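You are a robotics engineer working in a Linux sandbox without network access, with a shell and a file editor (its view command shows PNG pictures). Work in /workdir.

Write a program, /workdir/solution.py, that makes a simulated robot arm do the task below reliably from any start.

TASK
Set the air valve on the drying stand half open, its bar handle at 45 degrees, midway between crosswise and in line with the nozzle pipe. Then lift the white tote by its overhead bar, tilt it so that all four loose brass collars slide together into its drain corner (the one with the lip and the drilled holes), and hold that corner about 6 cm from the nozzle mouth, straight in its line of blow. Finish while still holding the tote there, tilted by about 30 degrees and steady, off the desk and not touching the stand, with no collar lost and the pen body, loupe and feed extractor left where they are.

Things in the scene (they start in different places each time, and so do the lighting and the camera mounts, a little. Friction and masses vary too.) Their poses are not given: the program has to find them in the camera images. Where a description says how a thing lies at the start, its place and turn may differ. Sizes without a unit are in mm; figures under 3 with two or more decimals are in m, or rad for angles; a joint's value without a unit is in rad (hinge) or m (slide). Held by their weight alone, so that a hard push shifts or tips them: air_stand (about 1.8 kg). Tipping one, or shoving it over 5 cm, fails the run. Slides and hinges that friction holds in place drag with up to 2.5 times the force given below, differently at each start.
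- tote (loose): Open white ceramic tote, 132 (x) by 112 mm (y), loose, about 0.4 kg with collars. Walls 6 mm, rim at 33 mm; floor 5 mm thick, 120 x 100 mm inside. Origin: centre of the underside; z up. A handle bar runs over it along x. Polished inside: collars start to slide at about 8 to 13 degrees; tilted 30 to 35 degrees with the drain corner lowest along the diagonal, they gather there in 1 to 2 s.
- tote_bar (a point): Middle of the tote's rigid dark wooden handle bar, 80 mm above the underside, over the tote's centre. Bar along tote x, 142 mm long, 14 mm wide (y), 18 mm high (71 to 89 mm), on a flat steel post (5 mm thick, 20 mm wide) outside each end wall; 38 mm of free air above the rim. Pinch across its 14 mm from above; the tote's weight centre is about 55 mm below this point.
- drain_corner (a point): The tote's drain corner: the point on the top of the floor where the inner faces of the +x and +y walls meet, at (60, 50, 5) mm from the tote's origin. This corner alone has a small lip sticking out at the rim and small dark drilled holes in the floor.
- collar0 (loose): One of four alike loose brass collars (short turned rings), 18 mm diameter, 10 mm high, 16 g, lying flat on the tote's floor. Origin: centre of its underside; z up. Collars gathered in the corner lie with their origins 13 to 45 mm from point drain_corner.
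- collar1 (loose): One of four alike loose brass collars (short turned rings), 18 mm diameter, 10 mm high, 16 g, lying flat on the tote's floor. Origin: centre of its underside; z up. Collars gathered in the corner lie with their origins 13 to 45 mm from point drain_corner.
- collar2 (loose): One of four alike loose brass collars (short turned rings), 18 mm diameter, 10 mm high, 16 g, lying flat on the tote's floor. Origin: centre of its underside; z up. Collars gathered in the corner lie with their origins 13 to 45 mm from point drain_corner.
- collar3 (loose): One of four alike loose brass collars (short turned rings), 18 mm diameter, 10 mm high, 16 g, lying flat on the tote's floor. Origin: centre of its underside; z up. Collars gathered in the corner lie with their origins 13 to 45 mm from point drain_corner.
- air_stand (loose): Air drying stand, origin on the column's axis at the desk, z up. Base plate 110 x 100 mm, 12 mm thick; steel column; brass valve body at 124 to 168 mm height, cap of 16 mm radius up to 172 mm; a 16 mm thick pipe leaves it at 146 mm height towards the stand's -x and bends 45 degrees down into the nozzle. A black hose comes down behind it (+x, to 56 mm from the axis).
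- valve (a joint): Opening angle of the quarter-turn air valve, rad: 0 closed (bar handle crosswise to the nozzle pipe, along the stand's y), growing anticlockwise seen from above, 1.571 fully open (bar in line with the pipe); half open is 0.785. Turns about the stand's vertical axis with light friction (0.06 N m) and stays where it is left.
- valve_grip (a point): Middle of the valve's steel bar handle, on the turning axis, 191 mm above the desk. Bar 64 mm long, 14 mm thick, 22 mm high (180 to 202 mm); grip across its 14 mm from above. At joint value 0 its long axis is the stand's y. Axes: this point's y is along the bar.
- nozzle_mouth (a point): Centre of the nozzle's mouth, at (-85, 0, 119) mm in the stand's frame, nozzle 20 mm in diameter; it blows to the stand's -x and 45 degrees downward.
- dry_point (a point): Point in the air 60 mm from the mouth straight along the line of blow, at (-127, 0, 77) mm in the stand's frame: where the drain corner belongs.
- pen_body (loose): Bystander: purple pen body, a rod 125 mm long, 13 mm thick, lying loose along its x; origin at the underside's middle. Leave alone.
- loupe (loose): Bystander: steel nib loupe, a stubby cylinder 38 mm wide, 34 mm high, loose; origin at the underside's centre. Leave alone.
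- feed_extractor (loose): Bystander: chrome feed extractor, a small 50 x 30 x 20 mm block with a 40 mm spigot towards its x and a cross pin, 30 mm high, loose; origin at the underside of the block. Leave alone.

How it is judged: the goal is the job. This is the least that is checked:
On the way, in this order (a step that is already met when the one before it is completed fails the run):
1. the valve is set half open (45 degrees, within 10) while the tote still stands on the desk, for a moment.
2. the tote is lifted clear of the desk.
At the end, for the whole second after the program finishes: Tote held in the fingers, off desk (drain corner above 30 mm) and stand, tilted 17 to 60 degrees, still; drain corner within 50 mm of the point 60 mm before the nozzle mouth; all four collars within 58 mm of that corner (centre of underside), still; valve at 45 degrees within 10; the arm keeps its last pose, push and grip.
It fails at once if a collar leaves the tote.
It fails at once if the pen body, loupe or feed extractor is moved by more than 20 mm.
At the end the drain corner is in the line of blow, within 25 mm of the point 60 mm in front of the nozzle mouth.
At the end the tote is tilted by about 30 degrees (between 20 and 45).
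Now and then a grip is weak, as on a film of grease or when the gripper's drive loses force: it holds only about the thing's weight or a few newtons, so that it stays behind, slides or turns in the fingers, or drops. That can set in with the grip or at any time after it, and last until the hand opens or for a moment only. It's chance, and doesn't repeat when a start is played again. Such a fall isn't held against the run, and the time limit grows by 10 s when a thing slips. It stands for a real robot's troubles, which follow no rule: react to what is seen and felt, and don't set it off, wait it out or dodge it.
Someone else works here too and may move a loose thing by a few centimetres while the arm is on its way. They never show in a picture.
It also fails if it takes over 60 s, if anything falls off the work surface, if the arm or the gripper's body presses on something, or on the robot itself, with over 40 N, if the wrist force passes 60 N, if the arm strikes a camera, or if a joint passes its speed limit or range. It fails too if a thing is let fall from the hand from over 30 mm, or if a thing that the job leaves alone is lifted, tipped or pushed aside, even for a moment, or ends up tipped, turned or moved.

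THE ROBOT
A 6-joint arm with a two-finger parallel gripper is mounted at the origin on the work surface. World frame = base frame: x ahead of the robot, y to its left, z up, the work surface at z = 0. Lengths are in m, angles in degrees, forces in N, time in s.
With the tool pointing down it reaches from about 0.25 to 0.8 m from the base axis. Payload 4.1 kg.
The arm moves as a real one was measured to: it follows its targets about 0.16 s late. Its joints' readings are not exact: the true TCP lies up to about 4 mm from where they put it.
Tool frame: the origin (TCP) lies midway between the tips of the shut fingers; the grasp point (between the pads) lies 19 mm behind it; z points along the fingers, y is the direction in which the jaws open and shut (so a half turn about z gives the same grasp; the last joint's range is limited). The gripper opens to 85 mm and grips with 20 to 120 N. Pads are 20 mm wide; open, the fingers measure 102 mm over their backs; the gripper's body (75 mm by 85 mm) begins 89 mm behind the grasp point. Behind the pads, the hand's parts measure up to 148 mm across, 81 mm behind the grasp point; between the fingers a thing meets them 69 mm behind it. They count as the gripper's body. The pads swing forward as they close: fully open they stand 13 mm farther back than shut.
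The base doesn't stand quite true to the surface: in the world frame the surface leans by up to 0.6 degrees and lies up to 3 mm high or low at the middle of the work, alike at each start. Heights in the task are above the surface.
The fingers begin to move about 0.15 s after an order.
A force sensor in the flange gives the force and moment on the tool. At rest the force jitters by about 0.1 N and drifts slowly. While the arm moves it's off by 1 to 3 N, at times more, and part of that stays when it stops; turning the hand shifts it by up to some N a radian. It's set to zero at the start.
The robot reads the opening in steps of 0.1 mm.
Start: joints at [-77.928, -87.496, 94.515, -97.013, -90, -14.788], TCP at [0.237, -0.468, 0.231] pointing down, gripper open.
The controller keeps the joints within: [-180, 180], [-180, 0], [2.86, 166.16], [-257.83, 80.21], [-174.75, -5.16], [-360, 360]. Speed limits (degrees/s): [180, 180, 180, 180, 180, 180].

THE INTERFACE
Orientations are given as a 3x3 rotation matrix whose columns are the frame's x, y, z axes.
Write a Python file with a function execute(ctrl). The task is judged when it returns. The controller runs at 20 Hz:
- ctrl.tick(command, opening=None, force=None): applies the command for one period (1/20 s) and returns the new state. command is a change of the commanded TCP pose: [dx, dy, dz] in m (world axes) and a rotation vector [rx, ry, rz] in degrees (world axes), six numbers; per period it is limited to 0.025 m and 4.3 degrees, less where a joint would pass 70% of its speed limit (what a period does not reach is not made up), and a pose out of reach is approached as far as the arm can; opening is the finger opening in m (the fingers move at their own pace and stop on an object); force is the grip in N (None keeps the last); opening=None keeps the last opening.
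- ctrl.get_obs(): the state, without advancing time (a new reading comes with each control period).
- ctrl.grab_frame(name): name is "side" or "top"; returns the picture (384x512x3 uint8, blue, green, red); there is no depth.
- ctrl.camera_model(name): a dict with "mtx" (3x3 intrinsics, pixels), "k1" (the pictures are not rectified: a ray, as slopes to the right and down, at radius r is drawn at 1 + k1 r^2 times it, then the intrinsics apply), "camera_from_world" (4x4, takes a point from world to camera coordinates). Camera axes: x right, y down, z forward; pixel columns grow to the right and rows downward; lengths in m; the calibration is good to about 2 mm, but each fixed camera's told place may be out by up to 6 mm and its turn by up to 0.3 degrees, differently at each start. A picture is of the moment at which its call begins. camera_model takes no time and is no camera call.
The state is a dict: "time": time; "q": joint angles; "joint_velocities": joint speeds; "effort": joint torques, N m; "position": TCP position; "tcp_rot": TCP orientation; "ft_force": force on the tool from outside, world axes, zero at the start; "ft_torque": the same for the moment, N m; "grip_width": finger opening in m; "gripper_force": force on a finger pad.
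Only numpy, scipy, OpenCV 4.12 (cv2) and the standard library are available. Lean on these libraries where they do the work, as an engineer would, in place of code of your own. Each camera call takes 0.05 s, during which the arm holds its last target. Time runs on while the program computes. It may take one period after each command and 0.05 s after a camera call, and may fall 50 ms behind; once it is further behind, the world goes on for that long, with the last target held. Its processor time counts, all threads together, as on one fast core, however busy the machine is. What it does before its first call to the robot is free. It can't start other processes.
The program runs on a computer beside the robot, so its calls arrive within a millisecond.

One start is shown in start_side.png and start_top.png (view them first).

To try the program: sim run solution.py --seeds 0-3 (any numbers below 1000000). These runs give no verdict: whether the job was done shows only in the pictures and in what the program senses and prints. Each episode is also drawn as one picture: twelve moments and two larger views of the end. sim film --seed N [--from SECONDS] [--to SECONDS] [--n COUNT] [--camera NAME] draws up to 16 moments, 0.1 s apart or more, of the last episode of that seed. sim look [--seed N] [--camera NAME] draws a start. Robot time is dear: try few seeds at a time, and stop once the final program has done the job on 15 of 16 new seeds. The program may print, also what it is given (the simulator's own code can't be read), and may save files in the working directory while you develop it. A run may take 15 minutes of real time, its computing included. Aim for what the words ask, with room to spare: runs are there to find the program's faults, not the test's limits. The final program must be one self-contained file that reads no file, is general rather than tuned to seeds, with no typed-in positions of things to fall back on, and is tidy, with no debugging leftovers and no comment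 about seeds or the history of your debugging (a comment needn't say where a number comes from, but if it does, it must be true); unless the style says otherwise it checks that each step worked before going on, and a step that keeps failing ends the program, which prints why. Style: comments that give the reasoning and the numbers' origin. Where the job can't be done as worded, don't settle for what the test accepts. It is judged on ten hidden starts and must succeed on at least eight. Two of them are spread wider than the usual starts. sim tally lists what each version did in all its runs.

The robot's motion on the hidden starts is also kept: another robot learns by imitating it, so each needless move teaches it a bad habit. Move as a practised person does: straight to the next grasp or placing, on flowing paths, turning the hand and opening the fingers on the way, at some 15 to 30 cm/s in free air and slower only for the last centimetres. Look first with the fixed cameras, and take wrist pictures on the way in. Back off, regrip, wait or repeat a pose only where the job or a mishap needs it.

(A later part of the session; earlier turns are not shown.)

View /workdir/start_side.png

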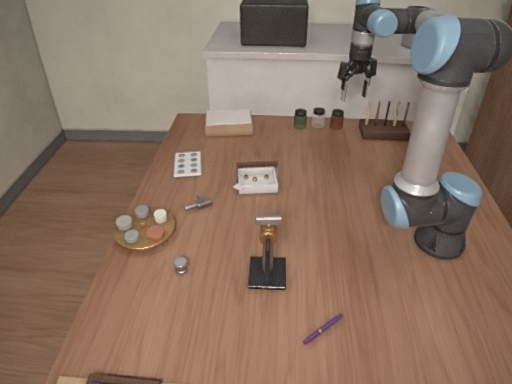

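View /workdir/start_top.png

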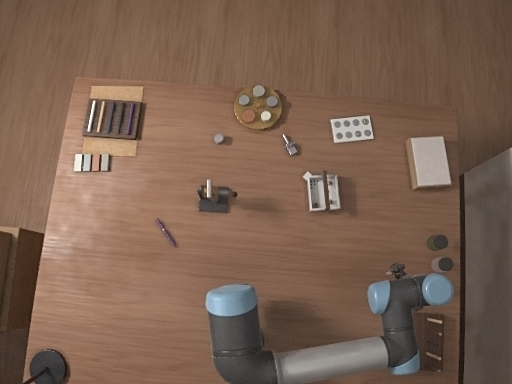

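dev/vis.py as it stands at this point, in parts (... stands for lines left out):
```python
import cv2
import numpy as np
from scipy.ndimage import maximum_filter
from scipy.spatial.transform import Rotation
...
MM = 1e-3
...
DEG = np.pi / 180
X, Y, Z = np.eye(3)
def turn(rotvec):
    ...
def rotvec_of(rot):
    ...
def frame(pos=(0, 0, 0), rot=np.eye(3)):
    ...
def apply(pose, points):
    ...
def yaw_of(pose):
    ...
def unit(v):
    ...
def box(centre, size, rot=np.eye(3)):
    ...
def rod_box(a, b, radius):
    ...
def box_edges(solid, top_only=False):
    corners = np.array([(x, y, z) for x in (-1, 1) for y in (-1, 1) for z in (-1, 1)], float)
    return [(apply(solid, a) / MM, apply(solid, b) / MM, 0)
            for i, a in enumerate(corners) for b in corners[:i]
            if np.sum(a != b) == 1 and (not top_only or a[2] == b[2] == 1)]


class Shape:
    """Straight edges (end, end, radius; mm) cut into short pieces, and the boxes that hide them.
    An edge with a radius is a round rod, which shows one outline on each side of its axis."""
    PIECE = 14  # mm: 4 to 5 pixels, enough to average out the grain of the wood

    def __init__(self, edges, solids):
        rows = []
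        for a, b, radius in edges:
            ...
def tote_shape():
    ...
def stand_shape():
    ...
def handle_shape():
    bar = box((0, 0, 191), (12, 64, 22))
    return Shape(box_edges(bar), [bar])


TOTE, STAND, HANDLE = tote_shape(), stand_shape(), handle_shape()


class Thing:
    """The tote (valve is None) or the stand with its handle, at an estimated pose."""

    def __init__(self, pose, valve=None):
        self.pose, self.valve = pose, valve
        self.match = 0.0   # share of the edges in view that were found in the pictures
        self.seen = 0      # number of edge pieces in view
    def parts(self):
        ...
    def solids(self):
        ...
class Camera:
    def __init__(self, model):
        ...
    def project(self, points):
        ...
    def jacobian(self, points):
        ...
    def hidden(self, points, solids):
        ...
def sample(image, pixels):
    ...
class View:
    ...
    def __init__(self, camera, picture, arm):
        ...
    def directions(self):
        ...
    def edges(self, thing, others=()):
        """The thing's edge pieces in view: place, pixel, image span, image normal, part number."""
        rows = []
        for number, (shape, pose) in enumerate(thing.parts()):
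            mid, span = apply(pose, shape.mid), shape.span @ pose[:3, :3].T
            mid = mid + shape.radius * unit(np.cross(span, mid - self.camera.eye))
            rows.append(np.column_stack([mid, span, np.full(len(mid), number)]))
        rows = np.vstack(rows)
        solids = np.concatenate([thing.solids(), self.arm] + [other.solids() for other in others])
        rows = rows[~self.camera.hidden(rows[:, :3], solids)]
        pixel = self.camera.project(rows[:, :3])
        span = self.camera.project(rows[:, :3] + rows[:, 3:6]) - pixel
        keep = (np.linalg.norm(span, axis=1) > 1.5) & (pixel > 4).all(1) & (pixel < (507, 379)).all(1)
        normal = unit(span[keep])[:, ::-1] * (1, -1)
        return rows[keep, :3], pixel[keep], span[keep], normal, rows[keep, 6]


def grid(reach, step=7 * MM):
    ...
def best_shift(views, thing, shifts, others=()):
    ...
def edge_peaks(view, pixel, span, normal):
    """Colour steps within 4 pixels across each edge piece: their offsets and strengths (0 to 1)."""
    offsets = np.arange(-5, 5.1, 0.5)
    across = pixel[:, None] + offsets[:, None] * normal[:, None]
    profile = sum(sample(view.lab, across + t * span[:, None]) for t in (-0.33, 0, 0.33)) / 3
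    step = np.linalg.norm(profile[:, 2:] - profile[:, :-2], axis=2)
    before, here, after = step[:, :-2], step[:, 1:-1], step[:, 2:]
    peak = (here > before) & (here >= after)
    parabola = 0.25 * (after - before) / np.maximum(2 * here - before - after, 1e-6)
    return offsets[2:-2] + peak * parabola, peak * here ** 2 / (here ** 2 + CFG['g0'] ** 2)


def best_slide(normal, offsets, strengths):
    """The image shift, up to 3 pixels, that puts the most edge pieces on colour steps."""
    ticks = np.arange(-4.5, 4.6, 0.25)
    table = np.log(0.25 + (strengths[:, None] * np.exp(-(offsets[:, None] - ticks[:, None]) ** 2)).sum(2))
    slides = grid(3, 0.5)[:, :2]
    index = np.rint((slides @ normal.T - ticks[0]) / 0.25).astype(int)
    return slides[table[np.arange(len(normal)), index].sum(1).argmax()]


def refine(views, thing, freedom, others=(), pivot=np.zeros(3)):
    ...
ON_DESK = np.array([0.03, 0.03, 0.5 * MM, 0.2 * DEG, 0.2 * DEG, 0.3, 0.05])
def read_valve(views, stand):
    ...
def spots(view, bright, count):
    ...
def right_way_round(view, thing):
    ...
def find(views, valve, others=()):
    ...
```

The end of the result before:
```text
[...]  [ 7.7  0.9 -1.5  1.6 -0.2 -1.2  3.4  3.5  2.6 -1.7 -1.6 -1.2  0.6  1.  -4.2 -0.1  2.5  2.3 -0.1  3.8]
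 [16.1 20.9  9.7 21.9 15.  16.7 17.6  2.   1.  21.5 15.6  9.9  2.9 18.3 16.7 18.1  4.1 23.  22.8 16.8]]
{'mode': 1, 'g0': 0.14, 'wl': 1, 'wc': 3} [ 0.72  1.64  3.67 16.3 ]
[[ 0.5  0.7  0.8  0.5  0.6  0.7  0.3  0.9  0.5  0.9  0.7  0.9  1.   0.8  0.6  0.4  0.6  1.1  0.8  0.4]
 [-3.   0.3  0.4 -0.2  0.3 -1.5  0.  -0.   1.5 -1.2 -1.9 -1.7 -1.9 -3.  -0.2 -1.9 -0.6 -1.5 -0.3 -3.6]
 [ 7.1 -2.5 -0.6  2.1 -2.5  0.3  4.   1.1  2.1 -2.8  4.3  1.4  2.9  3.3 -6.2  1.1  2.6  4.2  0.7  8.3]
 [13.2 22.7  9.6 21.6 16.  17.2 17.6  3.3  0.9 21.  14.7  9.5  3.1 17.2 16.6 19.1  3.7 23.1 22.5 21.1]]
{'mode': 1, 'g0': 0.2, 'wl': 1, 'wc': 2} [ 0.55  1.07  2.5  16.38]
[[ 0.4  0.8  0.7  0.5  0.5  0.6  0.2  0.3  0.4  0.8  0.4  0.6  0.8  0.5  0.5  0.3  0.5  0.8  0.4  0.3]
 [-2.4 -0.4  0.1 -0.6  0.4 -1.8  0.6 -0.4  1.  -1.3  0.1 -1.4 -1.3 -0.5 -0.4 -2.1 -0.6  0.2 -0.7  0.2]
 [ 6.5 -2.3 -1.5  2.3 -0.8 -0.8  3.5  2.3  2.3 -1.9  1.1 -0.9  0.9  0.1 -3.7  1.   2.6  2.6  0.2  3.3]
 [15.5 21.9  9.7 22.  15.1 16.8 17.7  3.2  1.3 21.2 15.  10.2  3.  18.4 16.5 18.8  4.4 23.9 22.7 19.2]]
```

```bash
cd /workdir; cat > solution.py <<'E'
"""Set the air valve half open, then hold the tilted tote's drain corner in the nozzle's blow.

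The stand and the tote are found by fitting edge models to the two fixed cameras' pictures, and
are watched while the arm moves. Vision runs as generators that yield between slices of work, so
that the arm keeps moving. Lengths are in m and angles in rad, unless marked MM or DEG.
"""
import cv2
import numpy as np
from scipy.interpolate import BSpline
from scipy.ndimage import maximum_filter
from scipy.spatial.distance import cdist
from scipy.spatial.transform import Rotation

cv2.setNumThreads(1)  # the processor time of all threads counts, so more would gain nothing

MM, DEG = 1e-3, np.pi / 180
X, Y, Z = np.eye(3)
PERIOD = 0.05

# From the task's description, in each thing's own frame.
TOTE_BAR = np.array([0, 0, 80]) * MM
DRAIN_CORNER = np.array([60, 50, 5]) * MM
DRY_POINT = np.array([-127, 0, 77]) * MM
BAR_WIDTH = 14 * MM  # of the tote's bar and of the valve's handle alike
HALF_OPEN = 45 * DEG
TILT = 30 * DEG

# Fingertip heights. At the valve: 11 mm over the cap, which leaves 19 mm of handle between the
# pads. At the tote: the grasp point, 19 mm behind the tips, on the middle of the bar.
VALVE_TIP_HEIGHT = 183 * MM
TOTE_TIP_HEIGHT = 61 * MM
HANDLE_TOP, BAR_TOP = 202 * MM, 89 * MM

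SPEED, ACCELERATION, TURN_SPEED = 0.28, 0.7, 50 * DEG
APPROACH_OPENING = 60 * MM  # 23 mm of play on each side of a bar
VALVE_GRIP = 40  # N: the stiffest valve, 0.15 N m, needs 7.5 N across the 20 mm pads
TOTE_GRIP = 90   # N: pad friction alone holds the tilted tote against swinging back
GOOD_MATCH = 0.3
ATTEMPTS = 4


class Failure(Exception):
    """A step that keeps failing."""


# ------------------------------------------------------------------ geometry

def turn(rotvec):
    return cv2.Rodrigues(np.asarray(rotvec, float))[0]


def turn_between(a, b):
    """The rotation vector, in world axes, from pose a to pose b."""
    return Rotation.from_matrix(b[:3, :3] @ a[:3, :3].T).as_rotvec()


def frame(pos=(0, 0, 0), rot=np.eye(3)):
    pose = np.eye(4)
    pose[:3, :3], pose[:3, 3] = rot, pos
    return pose


def apply(pose, points):
    return points @ pose[:3, :3].T + pose[:3, 3]


def yaw_of(pose):
    return np.arctan2(pose[1, 0], pose[0, 0])


def on_desk(pose, extra_yaw=0.0):
    return frame(pose[:3, 3] * (1, 1, 0), turn((yaw_of(pose) + extra_yaw) * Z))


def differs(a, b, distance, angle):
    return np.linalg.norm(a[:3, 3] - b[:3, 3]) > distance or np.linalg.norm(turn_between(a, b)) > angle


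def unit(v):
    return v / np.maximum(np.linalg.norm(v, axis=-1, keepdims=True), 1e-9)


def grid(reach, step):
    ticks = step * np.arange(-round(reach / step), round(reach / step) + 1)
    return np.array([(x, y, 0) for x in ticks for y in ticks])


# -------------------------------------------------------------------- models

def box(centre, size, rot=np.eye(3)):
    """A box, given in mm, as the pose that takes the cube from -1 to 1 onto it."""
    return frame(np.array(centre) * MM, rot * np.array(size) * MM / 2)


def rod_box(a, b, radius):
    """The box round a rod from a to b, given in mm."""
    a, b = np.array(a, float), np.array(b, float)
    along = unit(b - a)
    side = unit(np.cross(along, Y if abs(along[1]) < 0.9 else X))
    rot = np.column_stack([along, side, np.cross(along, side)])
    return box((a + b) / 2, (np.linalg.norm(b - a), 2 * radius, 2 * radius), rot)


def box_edges(solid, top_only=False):
    corners = np.array([(x, y, z) for x in (-1, 1) for y in (-1, 1) for z in (-1, 1)], float)
    return [(apply(solid, a) / MM, apply(solid, b) / MM, 0)
            for i, a in enumerate(corners) for b in corners[:i]
            if np.sum(a != b) == 1 and (not top_only or a[2] == b[2] == 1)]


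class Shape:
    """Straight edges (end, end, radius; mm) cut into short pieces, and the boxes that hide them.
    An edge with a radius is a round rod, which shows an outline on each side of its axis."""
    PIECE = 14  # mm: 4 to 5 pixels, enough to average out the grain of the wood

    def __init__(self, edges, solids):
        rows = []
        for a, b, radius in edges:
            a, b = np.array(a, float), np.array(b, float)
            count = max(1, round(np.linalg.norm(b - a) / self.PIECE))
            rows += [(*(a + (b - a) * (i + 0.5) / count), *((b - a) / count), r)
                     for i in range(count) for r in {radius, -radius}]
        rows = np.array(rows) * MM
        self.mid, self.span, self.radius = rows[:, :3], rows[:, 3:6], rows[:, 6:]
        self.solids = np.array(solids)


def tote_shape():
    """Sizes from the description; the lip's is read off the pictures."""
    bar = box((0, 0, 80), (142, 14, 18))
    lip = box((69, 59, 31.5), (26, 26, 3), turn(45 * DEG * Z))
    posts = [box((s * 68.5, 0, 50), (5, 20, 42)) for s in (-1, 1)]
    walls = [box((s * 63, 0, 16.5), (6, 112, 33)) for s in (-1, 1)]
    walls += [box((0, s * 53, 16.5), (132, 6, 33)) for s in (-1, 1)]
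    edges = box_edges(box((0, 0, 16.5), (132, 112, 33))) + box_edges(bar)
    edges += box_edges(box((0, 0, 16.5), (120, 100, 33)), True) + box_edges(lip, True)
    return Shape(edges, [bar, lip, box((0, 0, 2.5), (132, 112, 5))] + posts + walls)


def stand_shape():
    """Plate; column, valve body, pipe, nozzle and hose. What the description leaves open (the
    plate's 4 mm offset, the column's and hose's radii) was fitted to the pictures."""
    plate = box((4, 0, 6), (110, 100, 12))
    rods = [((0, 0, 12), (0, 0, 124), 14), ((-22, 0, 146), (22, 0, 146), 22),
            ((-24, 0, 146), (-58, 0, 146), 8), ((-66, 0, 138), (-85, 0, 119), 10),
            ((50, 0, 12), (50, 0, 125), 6)]
    return Shape(box_edges(plate) + rods, [plate] + [rod_box(a, b, 0.7 * r) for a, b, r in rods])


def handle_shape():
    bar = box((0, 0, 191), (12, 64, 22))  # its shiny edges make the 14 mm look like 12
    return Shape(box_edges(bar), [bar])


TOTE, STAND, HANDLE = tote_shape(), stand_shape(), handle_shape()


class Thing:
    """The tote (valve is None) or the stand with its handle, at an estimated pose."""

    def __init__(self, pose, valve=None):
        self.pose, self.valve = pose, valve
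        self.match = 0.0    # how well the pictures bear the pose out, 0 to 0.8
        self.slides = None  # per view, the pixels by which it shows the thing off that pose

    def parts(self):
        if self.valve is None:
            return [(TOTE, self.pose)]
        return [(STAND, self.pose), (HANDLE, self.pose @ frame(rot=turn(self.valve * Z)))]

    def solids(self):
        return np.concatenate([pose @ shape.solids for shape, pose in self.parts()])


def arm_solids(state):
    """Rough boxes round the arm and hand, to know what they hide. The link lengths are a UR5e's."""
    q = np.array(state["q"]) * DEG
    out, side = turn(q[0] * Z)[:, :2].T
    shoulder = 162 * Z
    elbow = shoulder + 425 * (np.cos(q[1]) * out - np.sin(q[1]) * Z)
    wrist = elbow + 392 * (np.cos(q[1] + q[2]) * out - np.sin(q[1] + q[2]) * Z)
    tool = frame(state["position"], state["tcp_rot"])
    flange_back, palm = apply(tool, np.array([-0.36 * Z, -0.1 * Z])) / MM
    links = [(0 * Z, 220 * Z, 75), (shoulder + 138 * side, elbow + 138 * side, 65),
             (elbow - 60 * side, elbow + 200 * side, 62), (elbow, wrist, 48),
             (wrist - 50 * side, wrist + 180 * side, 48), (wrist + 133 * side, flange_back, 48),
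             (flange_back, palm, 43)]
    gap = state["grip_width"] / MM
    hand = [box((0, 0, -80), (38, 100 + gap / 2, 56))]
    hand += [box((0, s * (gap / 2 + 10), -28), (24, 22, 58)) for s in (-1, 1)]
    return np.array([rod_box(*link) for link in links] + [tool @ part for part in hand])


# -------------------------------------------------------------------- vision

class Camera:
    def __init__(self, model):
        self.mtx, self.k1 = np.array(model["mtx"]), model["k1"]
        self.from_world = np.array(model["camera_from_world"])
        self.eye = np.linalg.inv(self.from_world)[:3, 3]
        self.shift = np.zeros(2)  # pixels: the error of the told pose, as far as it is known

    def project(self, points):
        p = apply(self.from_world, points)
        ray = p[..., :2] / p[..., 2:]
        ray = ray * (1 + self.k1 * (ray[..., :1] ** 2 + ray[..., 1:] ** 2))
        return ray * np.diag(self.mtx)[:2] + self.mtx[:2, 2] + self.shift

    def jacobian(self, points):
        """Pixels per metre, indexed by point, world axis and image axis."""
        return (self.project(points[:, None] + MM * np.eye(3)) - self.project(points)[:, None]) / MM

    def hidden(self, points, solids):
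        """Which points lie behind a box: a slab test of the ray from 1.5 mm off each point."""
        inverse = np.linalg.inv(solids)
        rot = inverse[:, :3, :3]
        toward = unit(self.eye - points)
        start = rot @ (points + 1.5 * MM * toward).T + inverse[:, :3, 3:]
        step = rot @ toward.T + 1e-9
        a, b = (-0.98 - start) / step, (0.98 - start) / step
        enter, leave = np.minimum(a, b).max(1), np.maximum(a, b).min(1)
        return (leave > np.maximum(enter, 0)).any(0)


def sample(image, pixels):
    return cv2.remap(image, pixels.astype(np.float32), None, cv2.INTER_LINEAR,
                     borderMode=cv2.BORDER_REPLICATE)


def doubled(normal):
    """An image direction as (cos 2a, sin 2a), which is the same for both senses."""
    return np.stack([normal[..., 0] ** 2 - normal[..., 1] ** 2, 2 * normal.prod(-1)], -1)


class View:
    """One picture, with the arm as it stood when the picture was taken."""
    LOG = np.log(np.arange(256, dtype=np.float32) + 20)  # the 20 keeps the noise of black down
    # Lightness, red against blue, green against both. On logarithms the lighting drops out of
    # all differences; colour counts extra, since grain and shadows change mostly the lightness.
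    MIX = np.array([[0.2, 0.5, 0.3], [-1.5, 0, 1.5], [-0.75, 1.5, -0.75]])

    def __init__(self, camera, picture, state):
        self.camera, self.arm = camera, arm_solids(state)
        self.tool = frame(state["position"], state["tcp_rot"])
        self.colour = cv2.transform(cv2.LUT(picture, self.LOG), self.MIX)
        gx = cv2.Sobel(self.colour, -1, 1, 0, scale=1 / 8)
        gy = cv2.Sobel(self.colour, -1, 0, 1, scale=1 / 8)
        xx, yy, xy = (cv2.transform(g, np.ones((1, 3))) for g in (gx * gx, gy * gy, gx * gy))
        norm = xx + yy + 0.06 ** 2
        # Blurred, doubled edge directions: a matching edge scores, while clutter cancels.
        self.directions = cv2.GaussianBlur(cv2.merge([(xx - yy) / norm, 2 * xy / norm]), (0, 0), 1.2)

    def edges(self, thing, others):
        """The thing's edge pieces in view: place, pixel, image span, image normal, part number."""
        rows = []
        for number, (shape, pose) in enumerate(thing.parts()):
            mid, span = apply(pose, shape.mid), shape.span @ pose[:3, :3].T
            mid = mid + shape.radius * unit(np.cross(span, mid - self.camera.eye))
            rows.append(np.column_stack([mid, span, np.full(len(mid), number)]))
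        rows = np.vstack(rows)
        solids = np.concatenate([thing.solids(), self.arm] + [other.solids() for other in others])
        rows = rows[~self.camera.hidden(rows[:, :3], solids)]
        pixel = self.camera.project(rows[:, :3])
        span = self.camera.project(rows[:, :3] + rows[:, 3:6]) - pixel
        keep = (np.linalg.norm(span, axis=1) > 1.5) & (pixel > 4).all(1) & (pixel < (507, 379)).all(1)
        normal = unit(span[keep])[:, ::-1] * (1, -1)
        return rows[keep, :3], pixel[keep], span[keep], normal, rows[keep, 6]


def coarse_fit(views, guesses, shifts, others):
    """Slide each guess's edges over the pictures; returns the best guess at its best shift."""
    best_score, best = -np.inf, None
    for number, guess in enumerate(guesses):
        total, count = np.zeros(len(shifts)), 40  # the 40 keeps a few lucky pieces from winning
        for view in views:
            place, pixel, _, normal, _ = view.edges(guess, others)
            if len(place):
                found = sample(view.directions, pixel[:, None] + shifts @ view.camera.jacobian(place))
                total += (found @ doubled(normal)[:, :, None].astype(np.float32)).sum(0)[:, 0]
                count += len(place)
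        if total.max() / count > best_score:
            best_score = total.max() / count
            best = Thing(frame(shifts[total.argmax()]) @ guess.pose, guess.valve)
        if number % 5 == 4:
            yield
    return best


def edge_peaks(view, pixel, span, normal):
    """Colour steps within 4 pixels across each edge piece: their offsets and strengths (0 to 1)."""
    offsets = np.arange(-5, 5.1, 0.5)
    across = pixel[:, None] + offsets[:, None] * normal[:, None]
    profile = sum(sample(view.colour, across + t * span[:, None]) for t in (-0.33, 0, 0.33)) / 3
    step = np.linalg.norm(profile[:, 2:] - profile[:, :-2], axis=2)
    before, here, after = step[:, :-2], step[:, 1:-1], step[:, 2:]
    peak = (here > before) & (here >= after)
    parabola = 0.25 * (after - before) / np.maximum(2 * here - before - after, 1e-6)
    return offsets[2:-2] + peak * parabola, peak * here ** 2 / (here ** 2 + 0.12 ** 2)


def best_slide(normal, offsets, strengths, slides=grid(3, 0.5)[:, :2]):
    """The image shift, up to 3 pixels, that puts the most edge pieces on colour steps."""
    ticks = np.arange(-4.5, 4.6, 0.25)
    table = np.log(0.25 + (strengths[:, None] * np.exp(-(offsets[:, None] - ticks[:, None]) ** 2)).sum(2))
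    index = np.rint((slides @ normal.T - ticks[0]) / 0.25).astype(int)
    return slides[table[np.arange(len(normal)), index].sum(1).argmax()]


# Prior spreads of a fit: shift (3) and turn (3) in the thing's axes, and the valve's angle.
STANDING = np.array([0.03, 0.03, 0.5 * MM, 0.2 * DEG, 0.2 * DEG, 0.3, 0.05])
# Between the pads the bar can slide along itself and downwards, and swing about the jaws' axis.
PINCHED = np.array([5 * MM, 1 * MM, 2 * MM, 1 * DEG, 5 * DEG, 0.5 * DEG, 1.0])


def fine_fit(views, thing, freedom, others, pivot=np.zeros(3)):
    """Least squares on sub-pixel edges. Each piece weighs the colour steps near it, within a
    narrowing window. Each view may slide a little, as the cameras' told poses disagree."""
    spread = np.concatenate([freedom, np.full(2 * len(views), 0.4)])
    state, fit = np.zeros(len(spread)), thing
    for stage, widths in enumerate(((1.2, 1.1, 1.0), (0.9, 0.8, 0.8, 0.7), (0.7, 0.6, 0.6))):
        blocks, change = [], np.zeros(len(state))
        for k, view in enumerate(views):
            place, pixel, span, normal, part = view.edges(fit, others)
            if len(place) < 20:
                continue
            slide = slice(7 + 2 * k, 9 + 2 * k)
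            pull = (view.camera.jacobian(place) @ normal[:, :, None])[:, :, 0] @ fit.pose[:3, :3]
            torque = np.cross(apply(np.linalg.inv(fit.pose), place) - pivot, pull)
            rows = np.zeros((len(place), len(state)))
            rows[:, :7], rows[:, slide] = np.column_stack([pull, torque, torque[:, 2] * part]), normal
            peaks = edge_peaks(view, pixel + state[slide], span, normal)
            if stage == 0:
                change[slide] = best_slide(normal, *peaks)
            blocks.append((rows, *peaks))
        if not blocks:
            break
        rows, offsets, strengths = (np.vstack(b) for b in zip(*blocks))
        for width in widths:
            odds = strengths * np.exp(-0.5 * ((offsets - (rows @ change)[:, None]) / width) ** 2)
            weights = odds / (odds.sum(1, keepdims=True) + 0.25) / width ** 2  # 0.25: no true step
            change = np.linalg.solve(rows.T * weights.sum(1) @ rows + np.diag(spread ** -2.0),
                                     rows.T @ (weights * offsets).sum(1) - state / spread ** 2)
        state += change
        move = frame(pivot + state[:3], turn(state[3:6])) @ frame(-pivot)
        fit = Thing(thing.pose @ move, None if thing.valve is None else thing.valve + state[6])
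        fit.match = odds.max(1).mean()
    fit.slides = state[7:].reshape(-1, 2)
    return fit


def scan_valve(views, stand):
    """The handle's angle at which its long top edges lie best along edges in the pictures."""
    angles = np.arange(-4, 95, 2) * DEG
    points = np.array([(x, y, 202) for x in (-6, 6) for y in range(-28, 29, 7)]) * MM
    rots = stand.pose[:3, :3] @ Rotation.from_rotvec(np.outer(angles, Z)).as_matrix()
    place = points @ rots.transpose(0, 2, 1) + stand.pose[:3, 3]
    score = np.zeros(len(angles))
    for view, slide in zip(views, stand.slides):
        if view.camera.hidden(place[::8].reshape(-1, 3), view.arm).mean() < 0.3:
            pixel = view.camera.project(place)
            along = unit(view.camera.project(place + MM * rots[:, None, :, 1]) - pixel)
            score -= (sample(view.directions, pixel + slide) * doubled(along)).sum((1, 2))
    return angles[score.argmax()] if score.any() else stand.valve


def fit_standing(views, guesses, reach, others):
    thing = yield from coarse_fit(views, guesses, grid(reach, 7 * MM), others)
    thing = fine_fit(views, thing, STANDING, others)
    if thing.valve is not None:
        yield
        thing = fine_fit(views, Thing(on_desk(thing.pose), scan_valve(views, thing)), STANDING, others)
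    return thing


def track(views, thing, others, yaw_range=24):
    """Find a thing again that stands within 6 cm of where it was."""
    guesses = [Thing(on_desk(thing.pose, a * DEG), thing.valve) for a in range(-yaw_range, yaw_range + 1, 12)]
    return (yield from fit_standing(views, guesses, 0.06, others))


def likely_places(view, white):
    """The places in reach where the desk has a white, or else a black, patch some 10 cm across."""
    cell = 5 * MM
    plane = np.stack(np.meshgrid(np.arange(0.1, 0.85, cell), np.arange(-0.65, 0.65, cell), 0.02), -1)[:, :, 0]
    colour = sample(view.colour, view.camera.project(plane))
    desk = np.median(colour[::3, ::3].reshape(-1, 3), axis=0)
    grey = np.clip(1.6 - 2 * colour[..., 1] / desk[1], 0, 1)
    lighter = colour[..., 0] - desk[0]
    evidence = grey * np.clip(0.3 + 3 * (lighter if white else -lighter), 0, 1)
    density = cv2.GaussianBlur(evidence, (0, 0), 0.035 / cell)
    radius = np.linalg.norm(plane[..., :2], axis=2)
    peaks = (density == maximum_filter(density, 15)) & (density > 0.1) & (radius > 0.25) & (radius < 0.85)
    places = plane[peaks][np.argsort(-density[peaks])] * (1, 1, 0)
    return places[~view.camera.hidden(places, view.arm)][:4]


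def is_reversed(view, thing):
    """Both outlines fit nearly as well half a turn round: the tote's white lip and the stand's
    black nozzle tip tell, against the same spot on the opposite side."""
    if thing.valve is None:
        marks, sign = np.array([(72, 62, 33), (76, 60, 33), (70, 66, 33)]) * MM, 1
    else:
        marks, sign = np.array([(-85, 0, 121), (-82, 0, 124), (-79, 0, 127)]) * MM, -1
    pixel = view.camera.project(apply(thing.pose, np.array([marks, marks * (-1, -1, 1)])))
    colour = sample(view.colour, pixel + thing.slides[0]).mean(1)
    here, opposite = sign * colour[:, 0] - colour[:, 1]
    return here < opposite


def search(views, valve, others):
    """Find the tote (valve is None) or the stand anywhere in reach; the top view comes first."""
    best = Thing(np.eye(4), valve)
    for place in likely_places(views[0], valve is None):
        guesses = [Thing(frame(place, turn(a * DEG * Z)), valve) for a in range(0, 180, 12)]
        thing = yield from fit_standing(views, guesses, 0.04, others)
        yield
        pose = on_desk(thing.pose, np.pi * is_reversed(views[0], thing))
        thing = yield from fit_standing(views, [Thing(pose, thing.valve)], 0.007, others)
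        best = max(best, thing, key=lambda t: t.match)
        if best.match > GOOD_MATCH + 0.1:
            break
    return best


def fit_in_hand(views, grip, others):
    """The tote's true pose in the hand, given the pose (grip) in which it was taken."""
    expected = views[-1].tool @ grip
    swings = [expected @ frame(TOTE_BAR, turn(a * DEG * Y)) @ frame(-TOTE_BAR) for a in range(-40, 41, 8)]
    shifts = np.array([(x, 0, z) for x in range(-24, 25, 6) for z in range(-24, 7, 6)]) * MM
    tote = yield from coarse_fit(views, [Thing(p) for p in swings], shifts @ expected[:3, :3].T, others)
    return fine_fit(views, tote, PINCHED, others, TOTE_BAR)


class Chore:
    """A generator that is worked off one slice per control period."""

    def __init__(self, work):
        self.work, self.done, self.result = work, False, None

    def advance(self):
        if not self.done:
            try:
                next(self.work)
            except StopIteration as stop:
                self.done, self.result = True, stop.value
        return self.done

    def finish(self):
        while not self.advance():
            pass
        return self.result


# -------------------------------------------------------------------- motion

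def plan(start, corners, goal, velocity=np.zeros(3), turning=(0.0, 0.8), speed=SPEED):
    """One pose per period along a spline that rounds the corners. The hand turns over the given
    share of the way. The speed keeps to the limits in bends and turns, and fades at the end."""
    lead = [start[:3, 3] + 0.15 * velocity] if np.linalg.norm(velocity) > 0.02 else []
    points = np.array([start[:3, 3], *lead, *corners, goal[:3, 3]])
    degree = min(2, len(points) - 1)
    knots = np.pad(np.linspace(0, 1, len(points) - degree + 1), degree, "edge")
    curve = BSpline(knots, points, degree)(np.linspace(0, 1, 300))
    ds = np.maximum(np.linalg.norm(np.diff(curve, axis=0), axis=1), 1e-7)
    s = np.concatenate([[0], np.cumsum(ds)])
    share = np.clip((s / s[-1] - turning[0]) / (turning[1] - turning[0]), 0, 1)
    share = share * share * (3 - 2 * share)
    rotvec = turn_between(start, goal)
    bend = np.linalg.norm(np.gradient(np.diff(curve, axis=0) / ds[:, None], axis=0), axis=1) / ds
    v = np.minimum.reduce([np.full(len(ds), speed), np.sqrt(1.5 * ACCELERATION / (bend + 1e-6)),
                           TURN_SPEED * ds / (np.linalg.norm(rotvec) * np.diff(share) + 1e-9),
                           0.02 + 4 * (s[-1] - s[1:])])
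    # No speed may lie above what the acceleration allows, coming from or going to any other.
    mid = s[1:] - ds / 2
    v = np.sqrt((v ** 2 + 2 * ACCELERATION * np.abs(mid[:, None] - mid)).min(1))
    v = np.minimum(v, np.sqrt(velocity @ velocity + 2 * ACCELERATION * mid))
    times = np.concatenate([[0], np.cumsum(ds / v)])
    ticks = np.arange(1, np.ceil(times[-1] / PERIOD) + 1) * PERIOD
    path = np.tile(np.eye(4), (len(ticks), 1, 1))
    path[:, :3, 3] = np.column_stack([np.interp(ticks, times, c) for c in curve.T])
    path[:, :3, :3] = Rotation.from_rotvec(np.outer(np.interp(ticks, times, share), rotvec)).as_matrix() @ start[:3, :3]
    return path


class Arm:
    """Keeps the commanded pose, of which the controller takes only changes."""

    def __init__(self, ctrl):
        self.ctrl, self.state = ctrl, ctrl.get_obs()
        self.pose, self.velocity = self.measured(), np.zeros(3)

    def measured(self):
        return frame(self.state["position"], self.state["tcp_rot"])

    @property
    def width(self):
        return self.state["grip_width"]

    @property
    def force(self):
        return np.array(self.state["ft_force"])

    def step(self, pose=None, opening=None, grip=None):
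        pose = self.pose if pose is None else pose
        move, rotvec = pose[:3, 3] - self.pose[:3, 3], turn_between(self.pose, pose)
        scale = 1 / max(1, np.linalg.norm(move) / 0.0249, np.linalg.norm(rotvec) / (4.29 * DEG))
        move, rotvec = scale * move, scale * rotvec
        self.state = self.ctrl.tick([*move, *(rotvec / DEG)], opening, grip)
        self.pose = frame(self.pose[:3, 3] + move, turn(rotvec) @ self.pose[:3, :3])
        self.velocity = np.zeros(3)

    def wait(self, seconds):
        for _ in range(round(seconds / PERIOD)):
            self.step()

    def follow(self, path, opening=None):
        """Run along a path, yielding the index reached after each period. The period that a
        camera call takes is made up in the next step, so that the pace stays even."""
        index = -1
        while index < len(path) - 1:
            late = index >= 0 and self.ctrl.get_obs()["time"] - self.state["time"] > PERIOD / 2
            index = min(index + 1 + late, len(path) - 1)
            self.step(path[index], opening)
            self.velocity = (path[min(index + 1, len(path) - 1), :3, 3] - path[index, :3, 3]) / PERIOD
            yield index

    def run(self, path, opening=None):
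        for _ in self.follow(path, opening):
            pass

    def brake(self):
        velocity = self.velocity
        for share in (0.75, 0.5, 0.25):
            self.step(frame(share * PERIOD * velocity) @ self.pose)

    def release(self):
        for _ in range(30):
            self.step(opening=APPROACH_OPENING)
            if self.width > BAR_WIDTH + 12 * MM:
                return
        raise Failure("the fingers do not open")

    def holds_bar(self):
        return abs(self.width - BAR_WIDTH) < 3 * MM


def grasp_pose(place, height, bar_yaw, near):
    """Pointing down with the tool's x along a bar, whichever way round is nearer to a pose."""
    yaw = yaw_of(near) + (bar_yaw - yaw_of(near) + np.pi / 2) % np.pi - np.pi / 2
    return frame((*place[:2], height), turn(yaw * Z) @ np.diag([1.0, -1, -1]))


# ------------------------------------------------------------------- the job

class Job:
    def __init__(self, ctrl):
        self.ctrl, self.arm = ctrl, Arm(ctrl)
        self.cameras = {name: Camera(ctrl.camera_model(name)) for name in ("top", "side")}
        self.stand = self.tote = None

    def log(self, text):
        print(f"{self.arm.state['time']:5.1f} s  {text}")

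    def look(self, *names):
        views = []
        for name in names:
            state = self.ctrl.get_obs()
            views.append(View(self.cameras[name], self.ctrl.grab_frame(name), state))
            yield
        return views

    # Seeing

    def survey(self):
        """Find the stand and bring the two cameras into agreement on it."""
        for _ in range(ATTEMPTS):
            views = Chore(self.look("top", "side")).finish()
            stand = Chore(search(views, 0.0, [])).finish()
            if stand.match > GOOD_MATCH:
                for view, slide in zip(views, stand.slides):
                    view.camera.shift += slide
                self.stand = stand
                self.log(f"stand {stand.pose[:3,3]} {yaw_of(stand.pose)/DEG:.1f} valve {stand.valve/DEG:.1f} m {stand.match:.2f}")
                return views
        raise Failure("the stand cannot be found")

    def update_stand(self, views):
        stand = yield from track(views, self.stand, [])
        self.log(f"  stand {stand.pose[:3,3]} {yaw_of(stand.pose)/DEG:.1f} valve {stand.valve/DEG:.1f} m {stand.match:.2f} n{len(views)}")
        if stand.match > GOOD_MATCH:
            self.stand = stand
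        return stand.match > GOOD_MATCH

    def update_tote(self, views):
        tote = Thing(np.eye(4))
        if self.tote is not None:
            tote = yield from track(views, self.tote, [self.stand])
        if tote.match <= GOOD_MATCH and len(views) == 2:
            tote = yield from search(views, None, [self.stand])
        self.log(f"  tote {tote.pose[:3,3]} {yaw_of(tote.pose)/DEG:.1f} m {tote.match:.2f} n{len(views)}")
        if tote.match > GOOD_MATCH:
            self.tote = tote
        return tote.match > GOOD_MATCH

    def watch(self, update, *names):
        views = yield from self.look(*names)
        return (yield from update(views))

    # Reaching

    def approach_path(self, goal, top):
        """Up from whatever is between the fingers, across, and down over a bar with this top."""
        arm = self.arm
        here, there = arm.pose[:3, 3], goal[:3, 3]
        across = (there - here) * (1, 1, 0)
        distance = np.linalg.norm(across)
        over = np.array([*there[:2], top + 0.05])
        corners = [over - unit(across) * min(0.08, distance / 2), over]
        near_stand = np.linalg.norm((here - self.stand.pose[:3, 3])[:2]) < 0.12
        clear = (HANDLE_TOP if near_stand else top) + 0.02
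        turning = (0.0, 0.85)
        if here[2] < clear:
            up = np.array([*here[:2], clear + 0.02])
            corners = [up, up + unit(across) * min(0.06, distance / 2)] + corners
            turning = (0.15, 0.85)
        return plan(arm.pose, corners, goal, arm.velocity, turning)

    def reach(self, goal_of, update, top, first=None):
        """Bring the open fingers round a bar. The thing is looked at once more just before the
        fingers come down, as someone may have moved it. first is other work for the way, which
        can call the reach off by returning False."""
        arm = self.arm
        for _ in range(2 * ATTEMPTS):
            goal = goal_of()
            path = self.approach_path(goal, top)
            descent = np.flatnonzero(path[:, 2, 3] > top + 0.015)[-1]
            looks = [(descent - 22, self.watch(update, "side")), (descent - 7, self.watch(update, "side"))]
            looks = [(at, Chore(work)) for at, work in looks]
            for index in arm.follow(path, APPROACH_OPENING):
                if first is not None and not first.done:
                    if first.advance() and first.result is False:
                        return False
                elif looks and index >= looks[0][0] and looks[0][1].advance():
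                    looks.pop(0)
                if differs(goal, goal_of(), 5 * MM, 6 * DEG):
                    self.log("it has been moved: steering after it")
                    break
            else:
                return True
        raise Failure("the bar cannot be reached")

    def pinch(self, grip):
        """Close slowly on the bar while the hand gives way to the pad that touches first."""
        arm = self.arm
        for _ in range(4):
            arm.step(opening=34 * MM, grip=grip)
        rest, start = arm.force, arm.pose.copy()
        jaws = arm.pose[:3, 1]
        opening = 34 * MM
        for _ in range(60):
            push = (arm.force - rest) @ jaws
            give = np.sign(push) * np.clip((abs(push) - 0.8) * 0.4 * MM, 0, 1.0 * MM)
            opening = max(0.0, opening - 1.5 * MM)
            arm.step(frame(give * jaws) @ arm.pose, opening)
            if arm.state["gripper_force"] > 15 or opening == 0:
                break
        arm.step(opening=0.0)
        arm.wait(0.15)
        self.log(f"pinched w {arm.width:.4f} f {arm.state['gripper_force']:.1f} gave {(arm.pose-start)[:3,3]} F {arm.force-rest}")
        return arm.holds_bar()

    # The valve

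    def valve_grasp(self):
        stand = self.stand
        return grasp_pose(stand.pose[:3, 3], VALVE_TIP_HEIGHT, yaw_of(stand.pose) + stand.valve + np.pi / 2, self.arm.pose)

    def turn_valve(self):
        arm, start = self.arm, self.arm.pose
        goal = grasp_pose(start[:3, 3], start[2, 3], yaw_of(self.stand.pose) + HALF_OPEN + np.pi / 2, start)
        rotvec = turn_between(start, goal)
        count = int(np.linalg.norm(rotvec) / TURN_SPEED / PERIOD) + 6
        for share in (1 - np.cos(np.linspace(0, np.pi, count + 1)[1:])) / 2:
            arm.step(frame(arm.pose[:3, 3], turn(share * rotvec) @ start[:3, :3]))
        arm.wait(0.1)

    def check_valve(self):
        while np.linalg.norm((self.arm.pose - self.stand.pose)[:2, 3]) < 0.06:
            yield
        views = yield from self.look("top", "side")
        seen = yield from self.update_stand(views)
        return bool(seen and abs(self.stand.valve - HALF_OPEN) < 6 * DEG)

    # The tote

    def tote_grasp(self):
        return grasp_pose(self.tote.pose[:3, 3], TOTE_TIP_HEIGHT, yaw_of(self.tote.pose), self.arm.pose)

    def drying_pose(self):
        """The tote's pose: its diagonal dips towards the stand, the drain corner at the dry point."""
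        diagonal = np.arctan2(DRAIN_CORNER[1], DRAIN_CORNER[0])
        rot = turn(TILT * Y) @ turn(-diagonal * Z)
        return on_desk(self.stand.pose) @ frame(DRY_POINT, rot) @ frame(-DRAIN_CORNER)

    def carry_path(self, grip):
        arm = self.arm
        goal = self.drying_pose() @ np.linalg.inv(grip)
        here = arm.pose[:3, 3]
        up = np.array([*here[:2], goal[2, 3]])
        corners = [up, goal[:3, 3] - 0.05 * self.stand.pose[:3, 0]]
        return plan(arm.pose, corners, goal, arm.velocity, (0.2, 0.9), 0.2)

    def inspect(self, grip, *names):
        views = yield from self.look(*names)
        tote = yield from fit_in_hand(views, grip, [self.stand])
        slip = np.linalg.inv(views[-1].tool @ grip) @ tote.pose
        self.log(f"  hand m {tote.match:.2f} rot {turn_between(np.eye(4), slip)/DEG} shift {(apply(slip,TOTE_BAR)-TOTE_BAR)/MM} tilt {np.arccos(tote.pose[2,2])/DEG:.1f} err {(apply(tote.pose,DRAIN_CORNER)-apply(self.stand.pose,DRY_POINT))/MM}")
        yield
        yield from self.update_stand(views)

    def run(self):
        arm = self.arm
        views = self.survey()
        self.reach(self.valve_grasp, self.update_stand, HANDLE_TOP, Chore(self.update_tote(views)))
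        self.pinch(VALVE_GRIP)
        self.turn_valve()
        arm.release()
        self.reach(self.tote_grasp, self.update_tote, BAR_TOP, Chore(self.check_valve()))
        self.pinch(TOTE_GRIP)
        grip = np.linalg.inv(arm.pose) @ on_desk(self.tote.pose)
        path = self.carry_path(grip)
        chore = Chore(self.inspect(grip, "side"))
        for i in arm.follow(path):
            if i > 14:
                chore.advance()
        arm.wait(0.4)
        Chore(self.inspect(grip, "top", "side")).finish()
        arm.wait(0.8)
        Chore(self.inspect(grip, "top", "side")).finish()


def execute(ctrl):
    try:
        Job(ctrl).run()
    except Failure as failure:
        print(f"Stopped: {failure}.")
E
cat > dev/tail.py <<'E'

import pickle as _p
np.set_printoptions(precision=4,suppress=True)
_execute=execute
class _Proxy:
    def __init__(s,c): s.c=c; s.log=[]; s.frames=[]
    def tick(s,cmd,opening=None,force=None):
        o=s.c.tick(cmd,opening,force); s.log.append((np.array(cmd),opening,o)); return o
    def get_obs(s): return s.c.get_obs()
    def camera_model(s,n): return s.c.camera_model(n)
    def grab_frame(s,n):
        o=s.c.get_obs(); f=s.c.grab_frame(n); s.frames.append((n,o,f)); return f
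def execute(ctrl):
    p=_Proxy(ctrl); M={n:ctrl.camera_model(n) for n in('top','side')}
    try: _execute(p)
    finally:
        k='%08d'%int(abs(M['top']['camera_from_world'][0,3])*1e8)
        _p.dump(dict(log=p.log,frames=p.frames,M=M),open('/workdir/data/r%s.pkl'%k,'wb')); print('KEY',k)
E
cat > dev/go.sh <<'E'
cd /workdir; cat solution.py $2 dev/tail.py > dev/logged.py; sim run dev/logged.py --seeds $1 > dev/last.log; cat dev/last.log
python3 - <<'P'
import re,os
for b in re.split(r'(?m)^(?=seed )',open('dev/last.log').read()):
    m=re.match(r'seed (\d+):.*KEY (\d+)',b,re.S)
    if m: os.rename(f'data/r{m[2]}.pkl',f'data/run{m[1]}.pkl')
P
E
bash dev/go.sh 0-1
```

```text
seed 0: ran (15.1 s)
  peaks (forces smoothed over 0.04 s; joint_speed as a share of its limit): {'wrist_N': 7.79, 'joint_speed': 0.32}
  printed:
      0.0 s  stand [ 0.7065  0.1045 -0.0002] 77.1 valve 15.9 m 0.46
      0.3 s    tote [ 0.5034 -0.1231  0.    ] 5.5 m 0.53 n2
      2.1 s    stand [ 0.7061  0.1039 -0.0002] 77.5 valve 7.4 m 0.37 n1
      2.1 s  it has been moved: steering after it
      2.4 s    stand [ 0.7063  0.1038 -0.0002] 78.0 valve 16.7 m 0.36 n1
      2.4 s  it has been moved: steering after it
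      2.6 s    stand [ 0.7061  0.1044 -0.0003] 77.8 valve 9.3 m 0.35 n1
      2.6 s  it has been moved: steering after it
      2.9 s    stand [ 0.7061  0.1038 -0.0002] 76.7 valve 9.3 m 0.36 n1
      3.4 s    stand [ 0.7061  0.104  -0.0002] 77.4 valve 9.4 m 0.36 n1
      5.3 s  pinched w 0.0117 f 39.8 gave [-0.0001 -0.0027  0.    ] F [-0.0154  4.3538  3.2731]
      7.7 s    stand [ 0.7066  0.1059 -0.0002] 77.8 valve 50.6 m 0.40 n2
      7.9 s    tote [ 0.5042 -0.1235  0.    ] 6.3 m 0.38 n1
      8.2 s    tote [ 0.5041 -0.1237  0.    ] 6.4 m 0.40 n1
     10.4 s  pinched w 0.0098 f 89.8 gave [ 0.     -0.0001  0.    ] F [-2.1011  0.7877  7.2534]
     11.4 s    hand m 0.41 rot [ 0.9262 -0.1958 -0.1664] shift [ 0.4456  0.4219 -1.1167] tilt 5.3 err [-93.7656 -44.2703  10.5892]
     11.6 s    stand [ 0.7062  0.1061 -0.0003] 78.5 valve 46.5 m 0.36 n1
     12.8 s    hand m 0.49 rot [ 0.8884 -1.2646 -0.0794] shift [ 2.2435  0.9944 -9.5696] tilt 28.4 err [-0.2386 -0.0716 -9.0247]
     12.8 s    stand [ 0.7059  0.1069 -0.0003] 79.0 valve 46.2 m 0.38 n2
     13.7 s    hand m 0.49 rot [ 0.8429 -1.0011 -0.0697] shift [ 2.4116  0.9952 -9.5764] tilt 28.7 err [-1.2145 -0.8076 -9.1533]
     13.7 s    stand [ 0.7064  0.105  -0.0002] 77.8 valve 41.7 m 0.37 n2
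    KEY 03420731
seed 1: ran (14.25 s)
  peaks (forces smoothed over 0.04 s; joint_speed as a share of its limit): {'wrist_N': 9.33, 'joint_speed': 0.44}
  printed:
      0.0 s  stand [0.59   0.231  0.0006] 115.1 valve 21.7 m 0.45
      0.3 s    tote [ 0.565  -0.3091 -0.    ] -1.2 m 0.52 n2
      2.3 s    stand [ 0.5945  0.2299 -0.0001] 113.3 valve 24.8 m 0.44 n1
      3.0 s    stand [ 0.5944  0.2304 -0.    ] 113.1 valve 24.8 m 0.42 n1
      5.0 s  pinched w 0.0117 f 40.4 gave [ 0.0032 -0.003   0.    ] F [-5.3529  2.1503  7.7878]
      7.1 s    stand [ 0.5917  0.2319 -0.0002] 113.4 valve 52.3 m 0.38 n2
      8.7 s  pinched w 0.0000 f 0.0 gave [-0.0004  0.0002  0.    ] F [0.3028 2.058  1.127 ]
      9.7 s    hand m 0.00 rot [ 0. -0. -0.] shift [ 24.  -0. -24.] tilt 1.3 err [ -55.4187 -348.309  -133.4856]
      9.8 s    stand [ 0.5886  0.2309 -0.0001] 115.9 valve 54.0 m 0.40 n1
     11.9 s    hand m 0.15 rot [-2.2584 30.8212  0.8328] shift [-21.5813  -2.9241 -22.1881] tilt 57.8 err [-10.4235 -82.8272  -9.0679]
     11.9 s    stand [ 0.5914  0.2332 -0.    ] 113.3 valve 45.7 m 0.51 n2
     12.8 s    hand m 0.12 rot [-0.4124 33.4889  0.1363] shift [-24.3704  -1.5933 -26.1689] tilt 59.5 err [-13.0233 -88.5778 -10.3588]
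     12.8 s    stand [ 0.5917  0.2334 -0.    ] 113.6 valve 45.3 m 0.51 n2
    KEY 01089471
seed 0 drawn, picture: /workdir/pics/film_24_0.png
seed 1 drawn, picture: /workdir/pics/film_24_1.png
2 run
```

View /workdir/pics/film_24_0.png

View /workdir/pics/film_24_1.png

```bash
cd /workdir; cat > dev/p.py <<'E'
import pickle,sys,numpy as np
np.set_printoptions(precision=1,suppress=True,floatmode='fixed',linewidth=200)
d=pickle.load(open(f'data/run{sys.argv[1]}.pkl','rb')); a,b=map(float,sys.argv[2:4]); st=int(sys.argv[4]) if len(sys.argv)>4 else 1
for c,op,o in d['log'][::st]:
    if a<=o['time']<=b:
        R=o['tcp_rot'];print('%.2f'%o['time'],'cmd %.1f %.1f'%(np.linalg.norm(c[:3])*1e3,np.linalg.norm(c[3:])),o['position']*1e3,'yaw %.1f'%np.degrees(np.arctan2(R[1,0],R[0,0])),op and round(op*1e3,1),'w %.1f g %.1f'%(o['grip_width']*1e3,o['gripper_force']),'Ftool',o['ft_force']@R,'T',o['ft_torque']@R*100)
E
python3 dev/p.py 0 3 14; python3 dev/p.py 1 3.5 7
```

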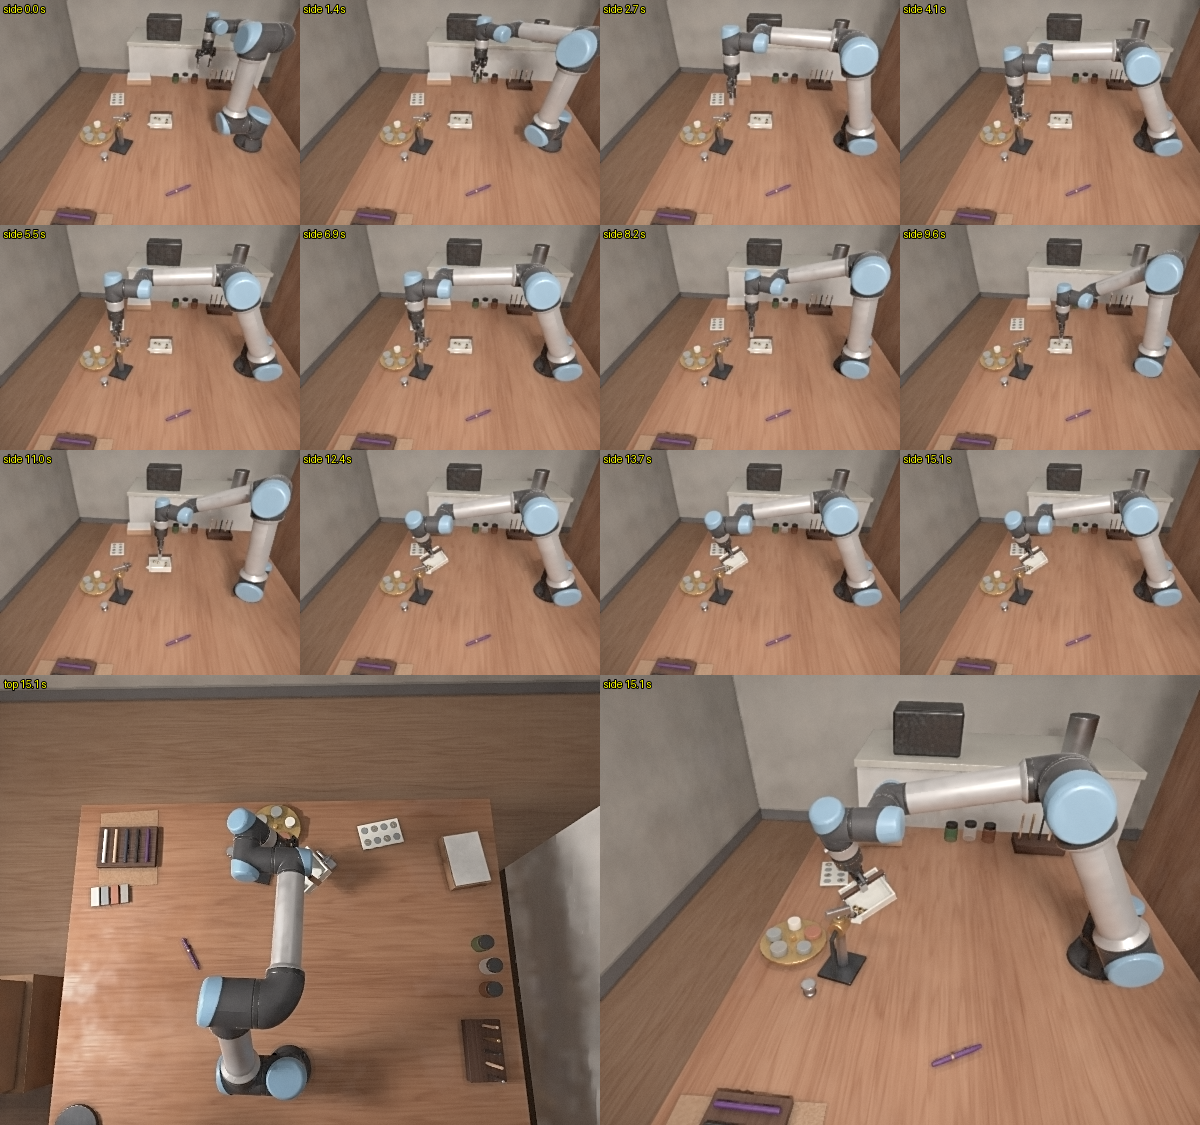

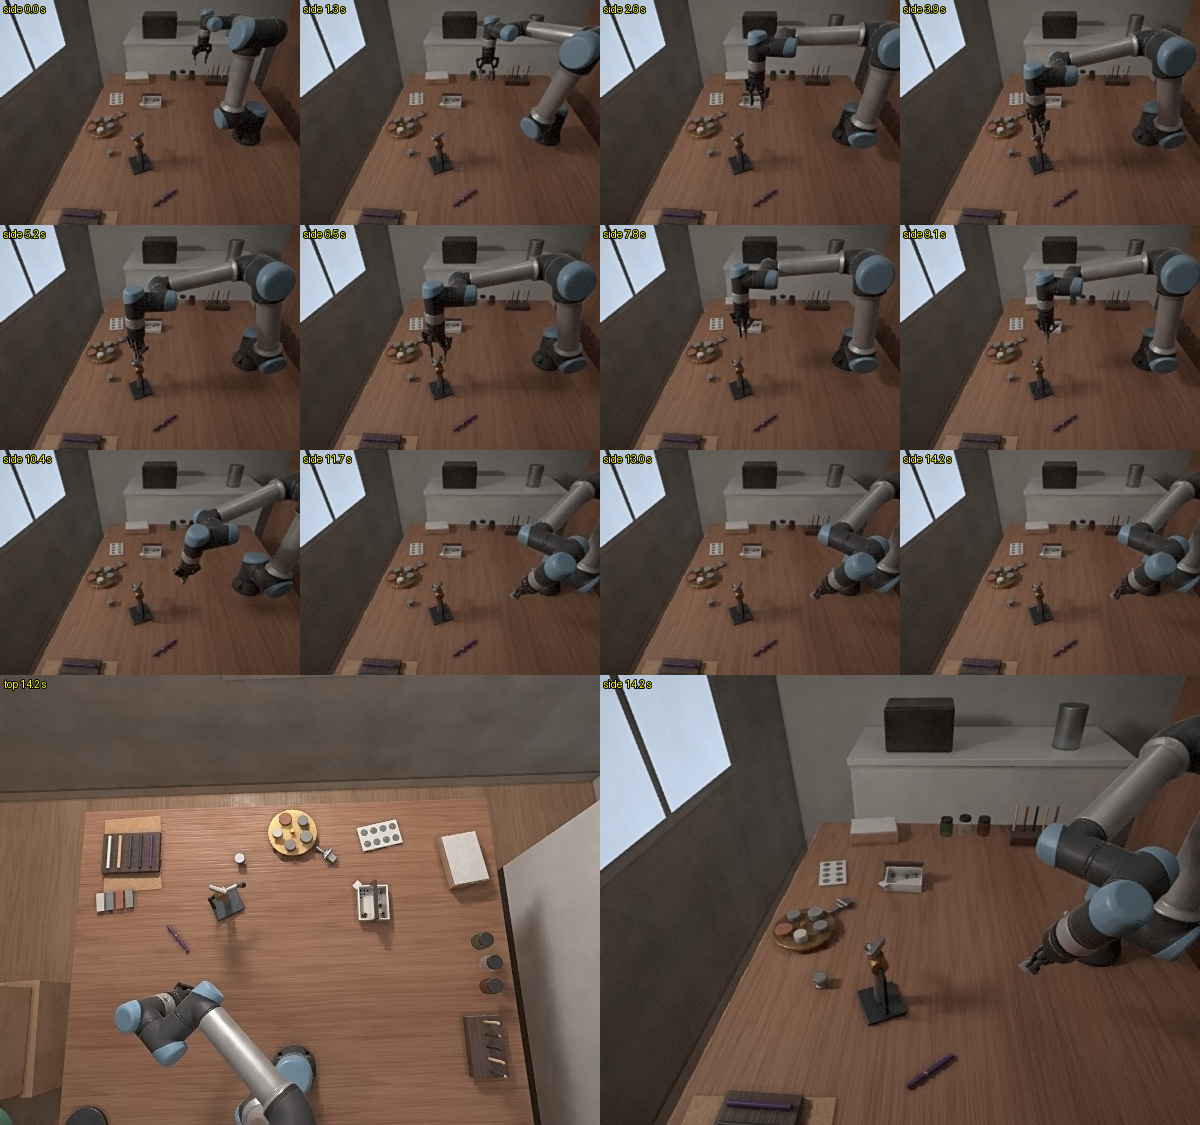

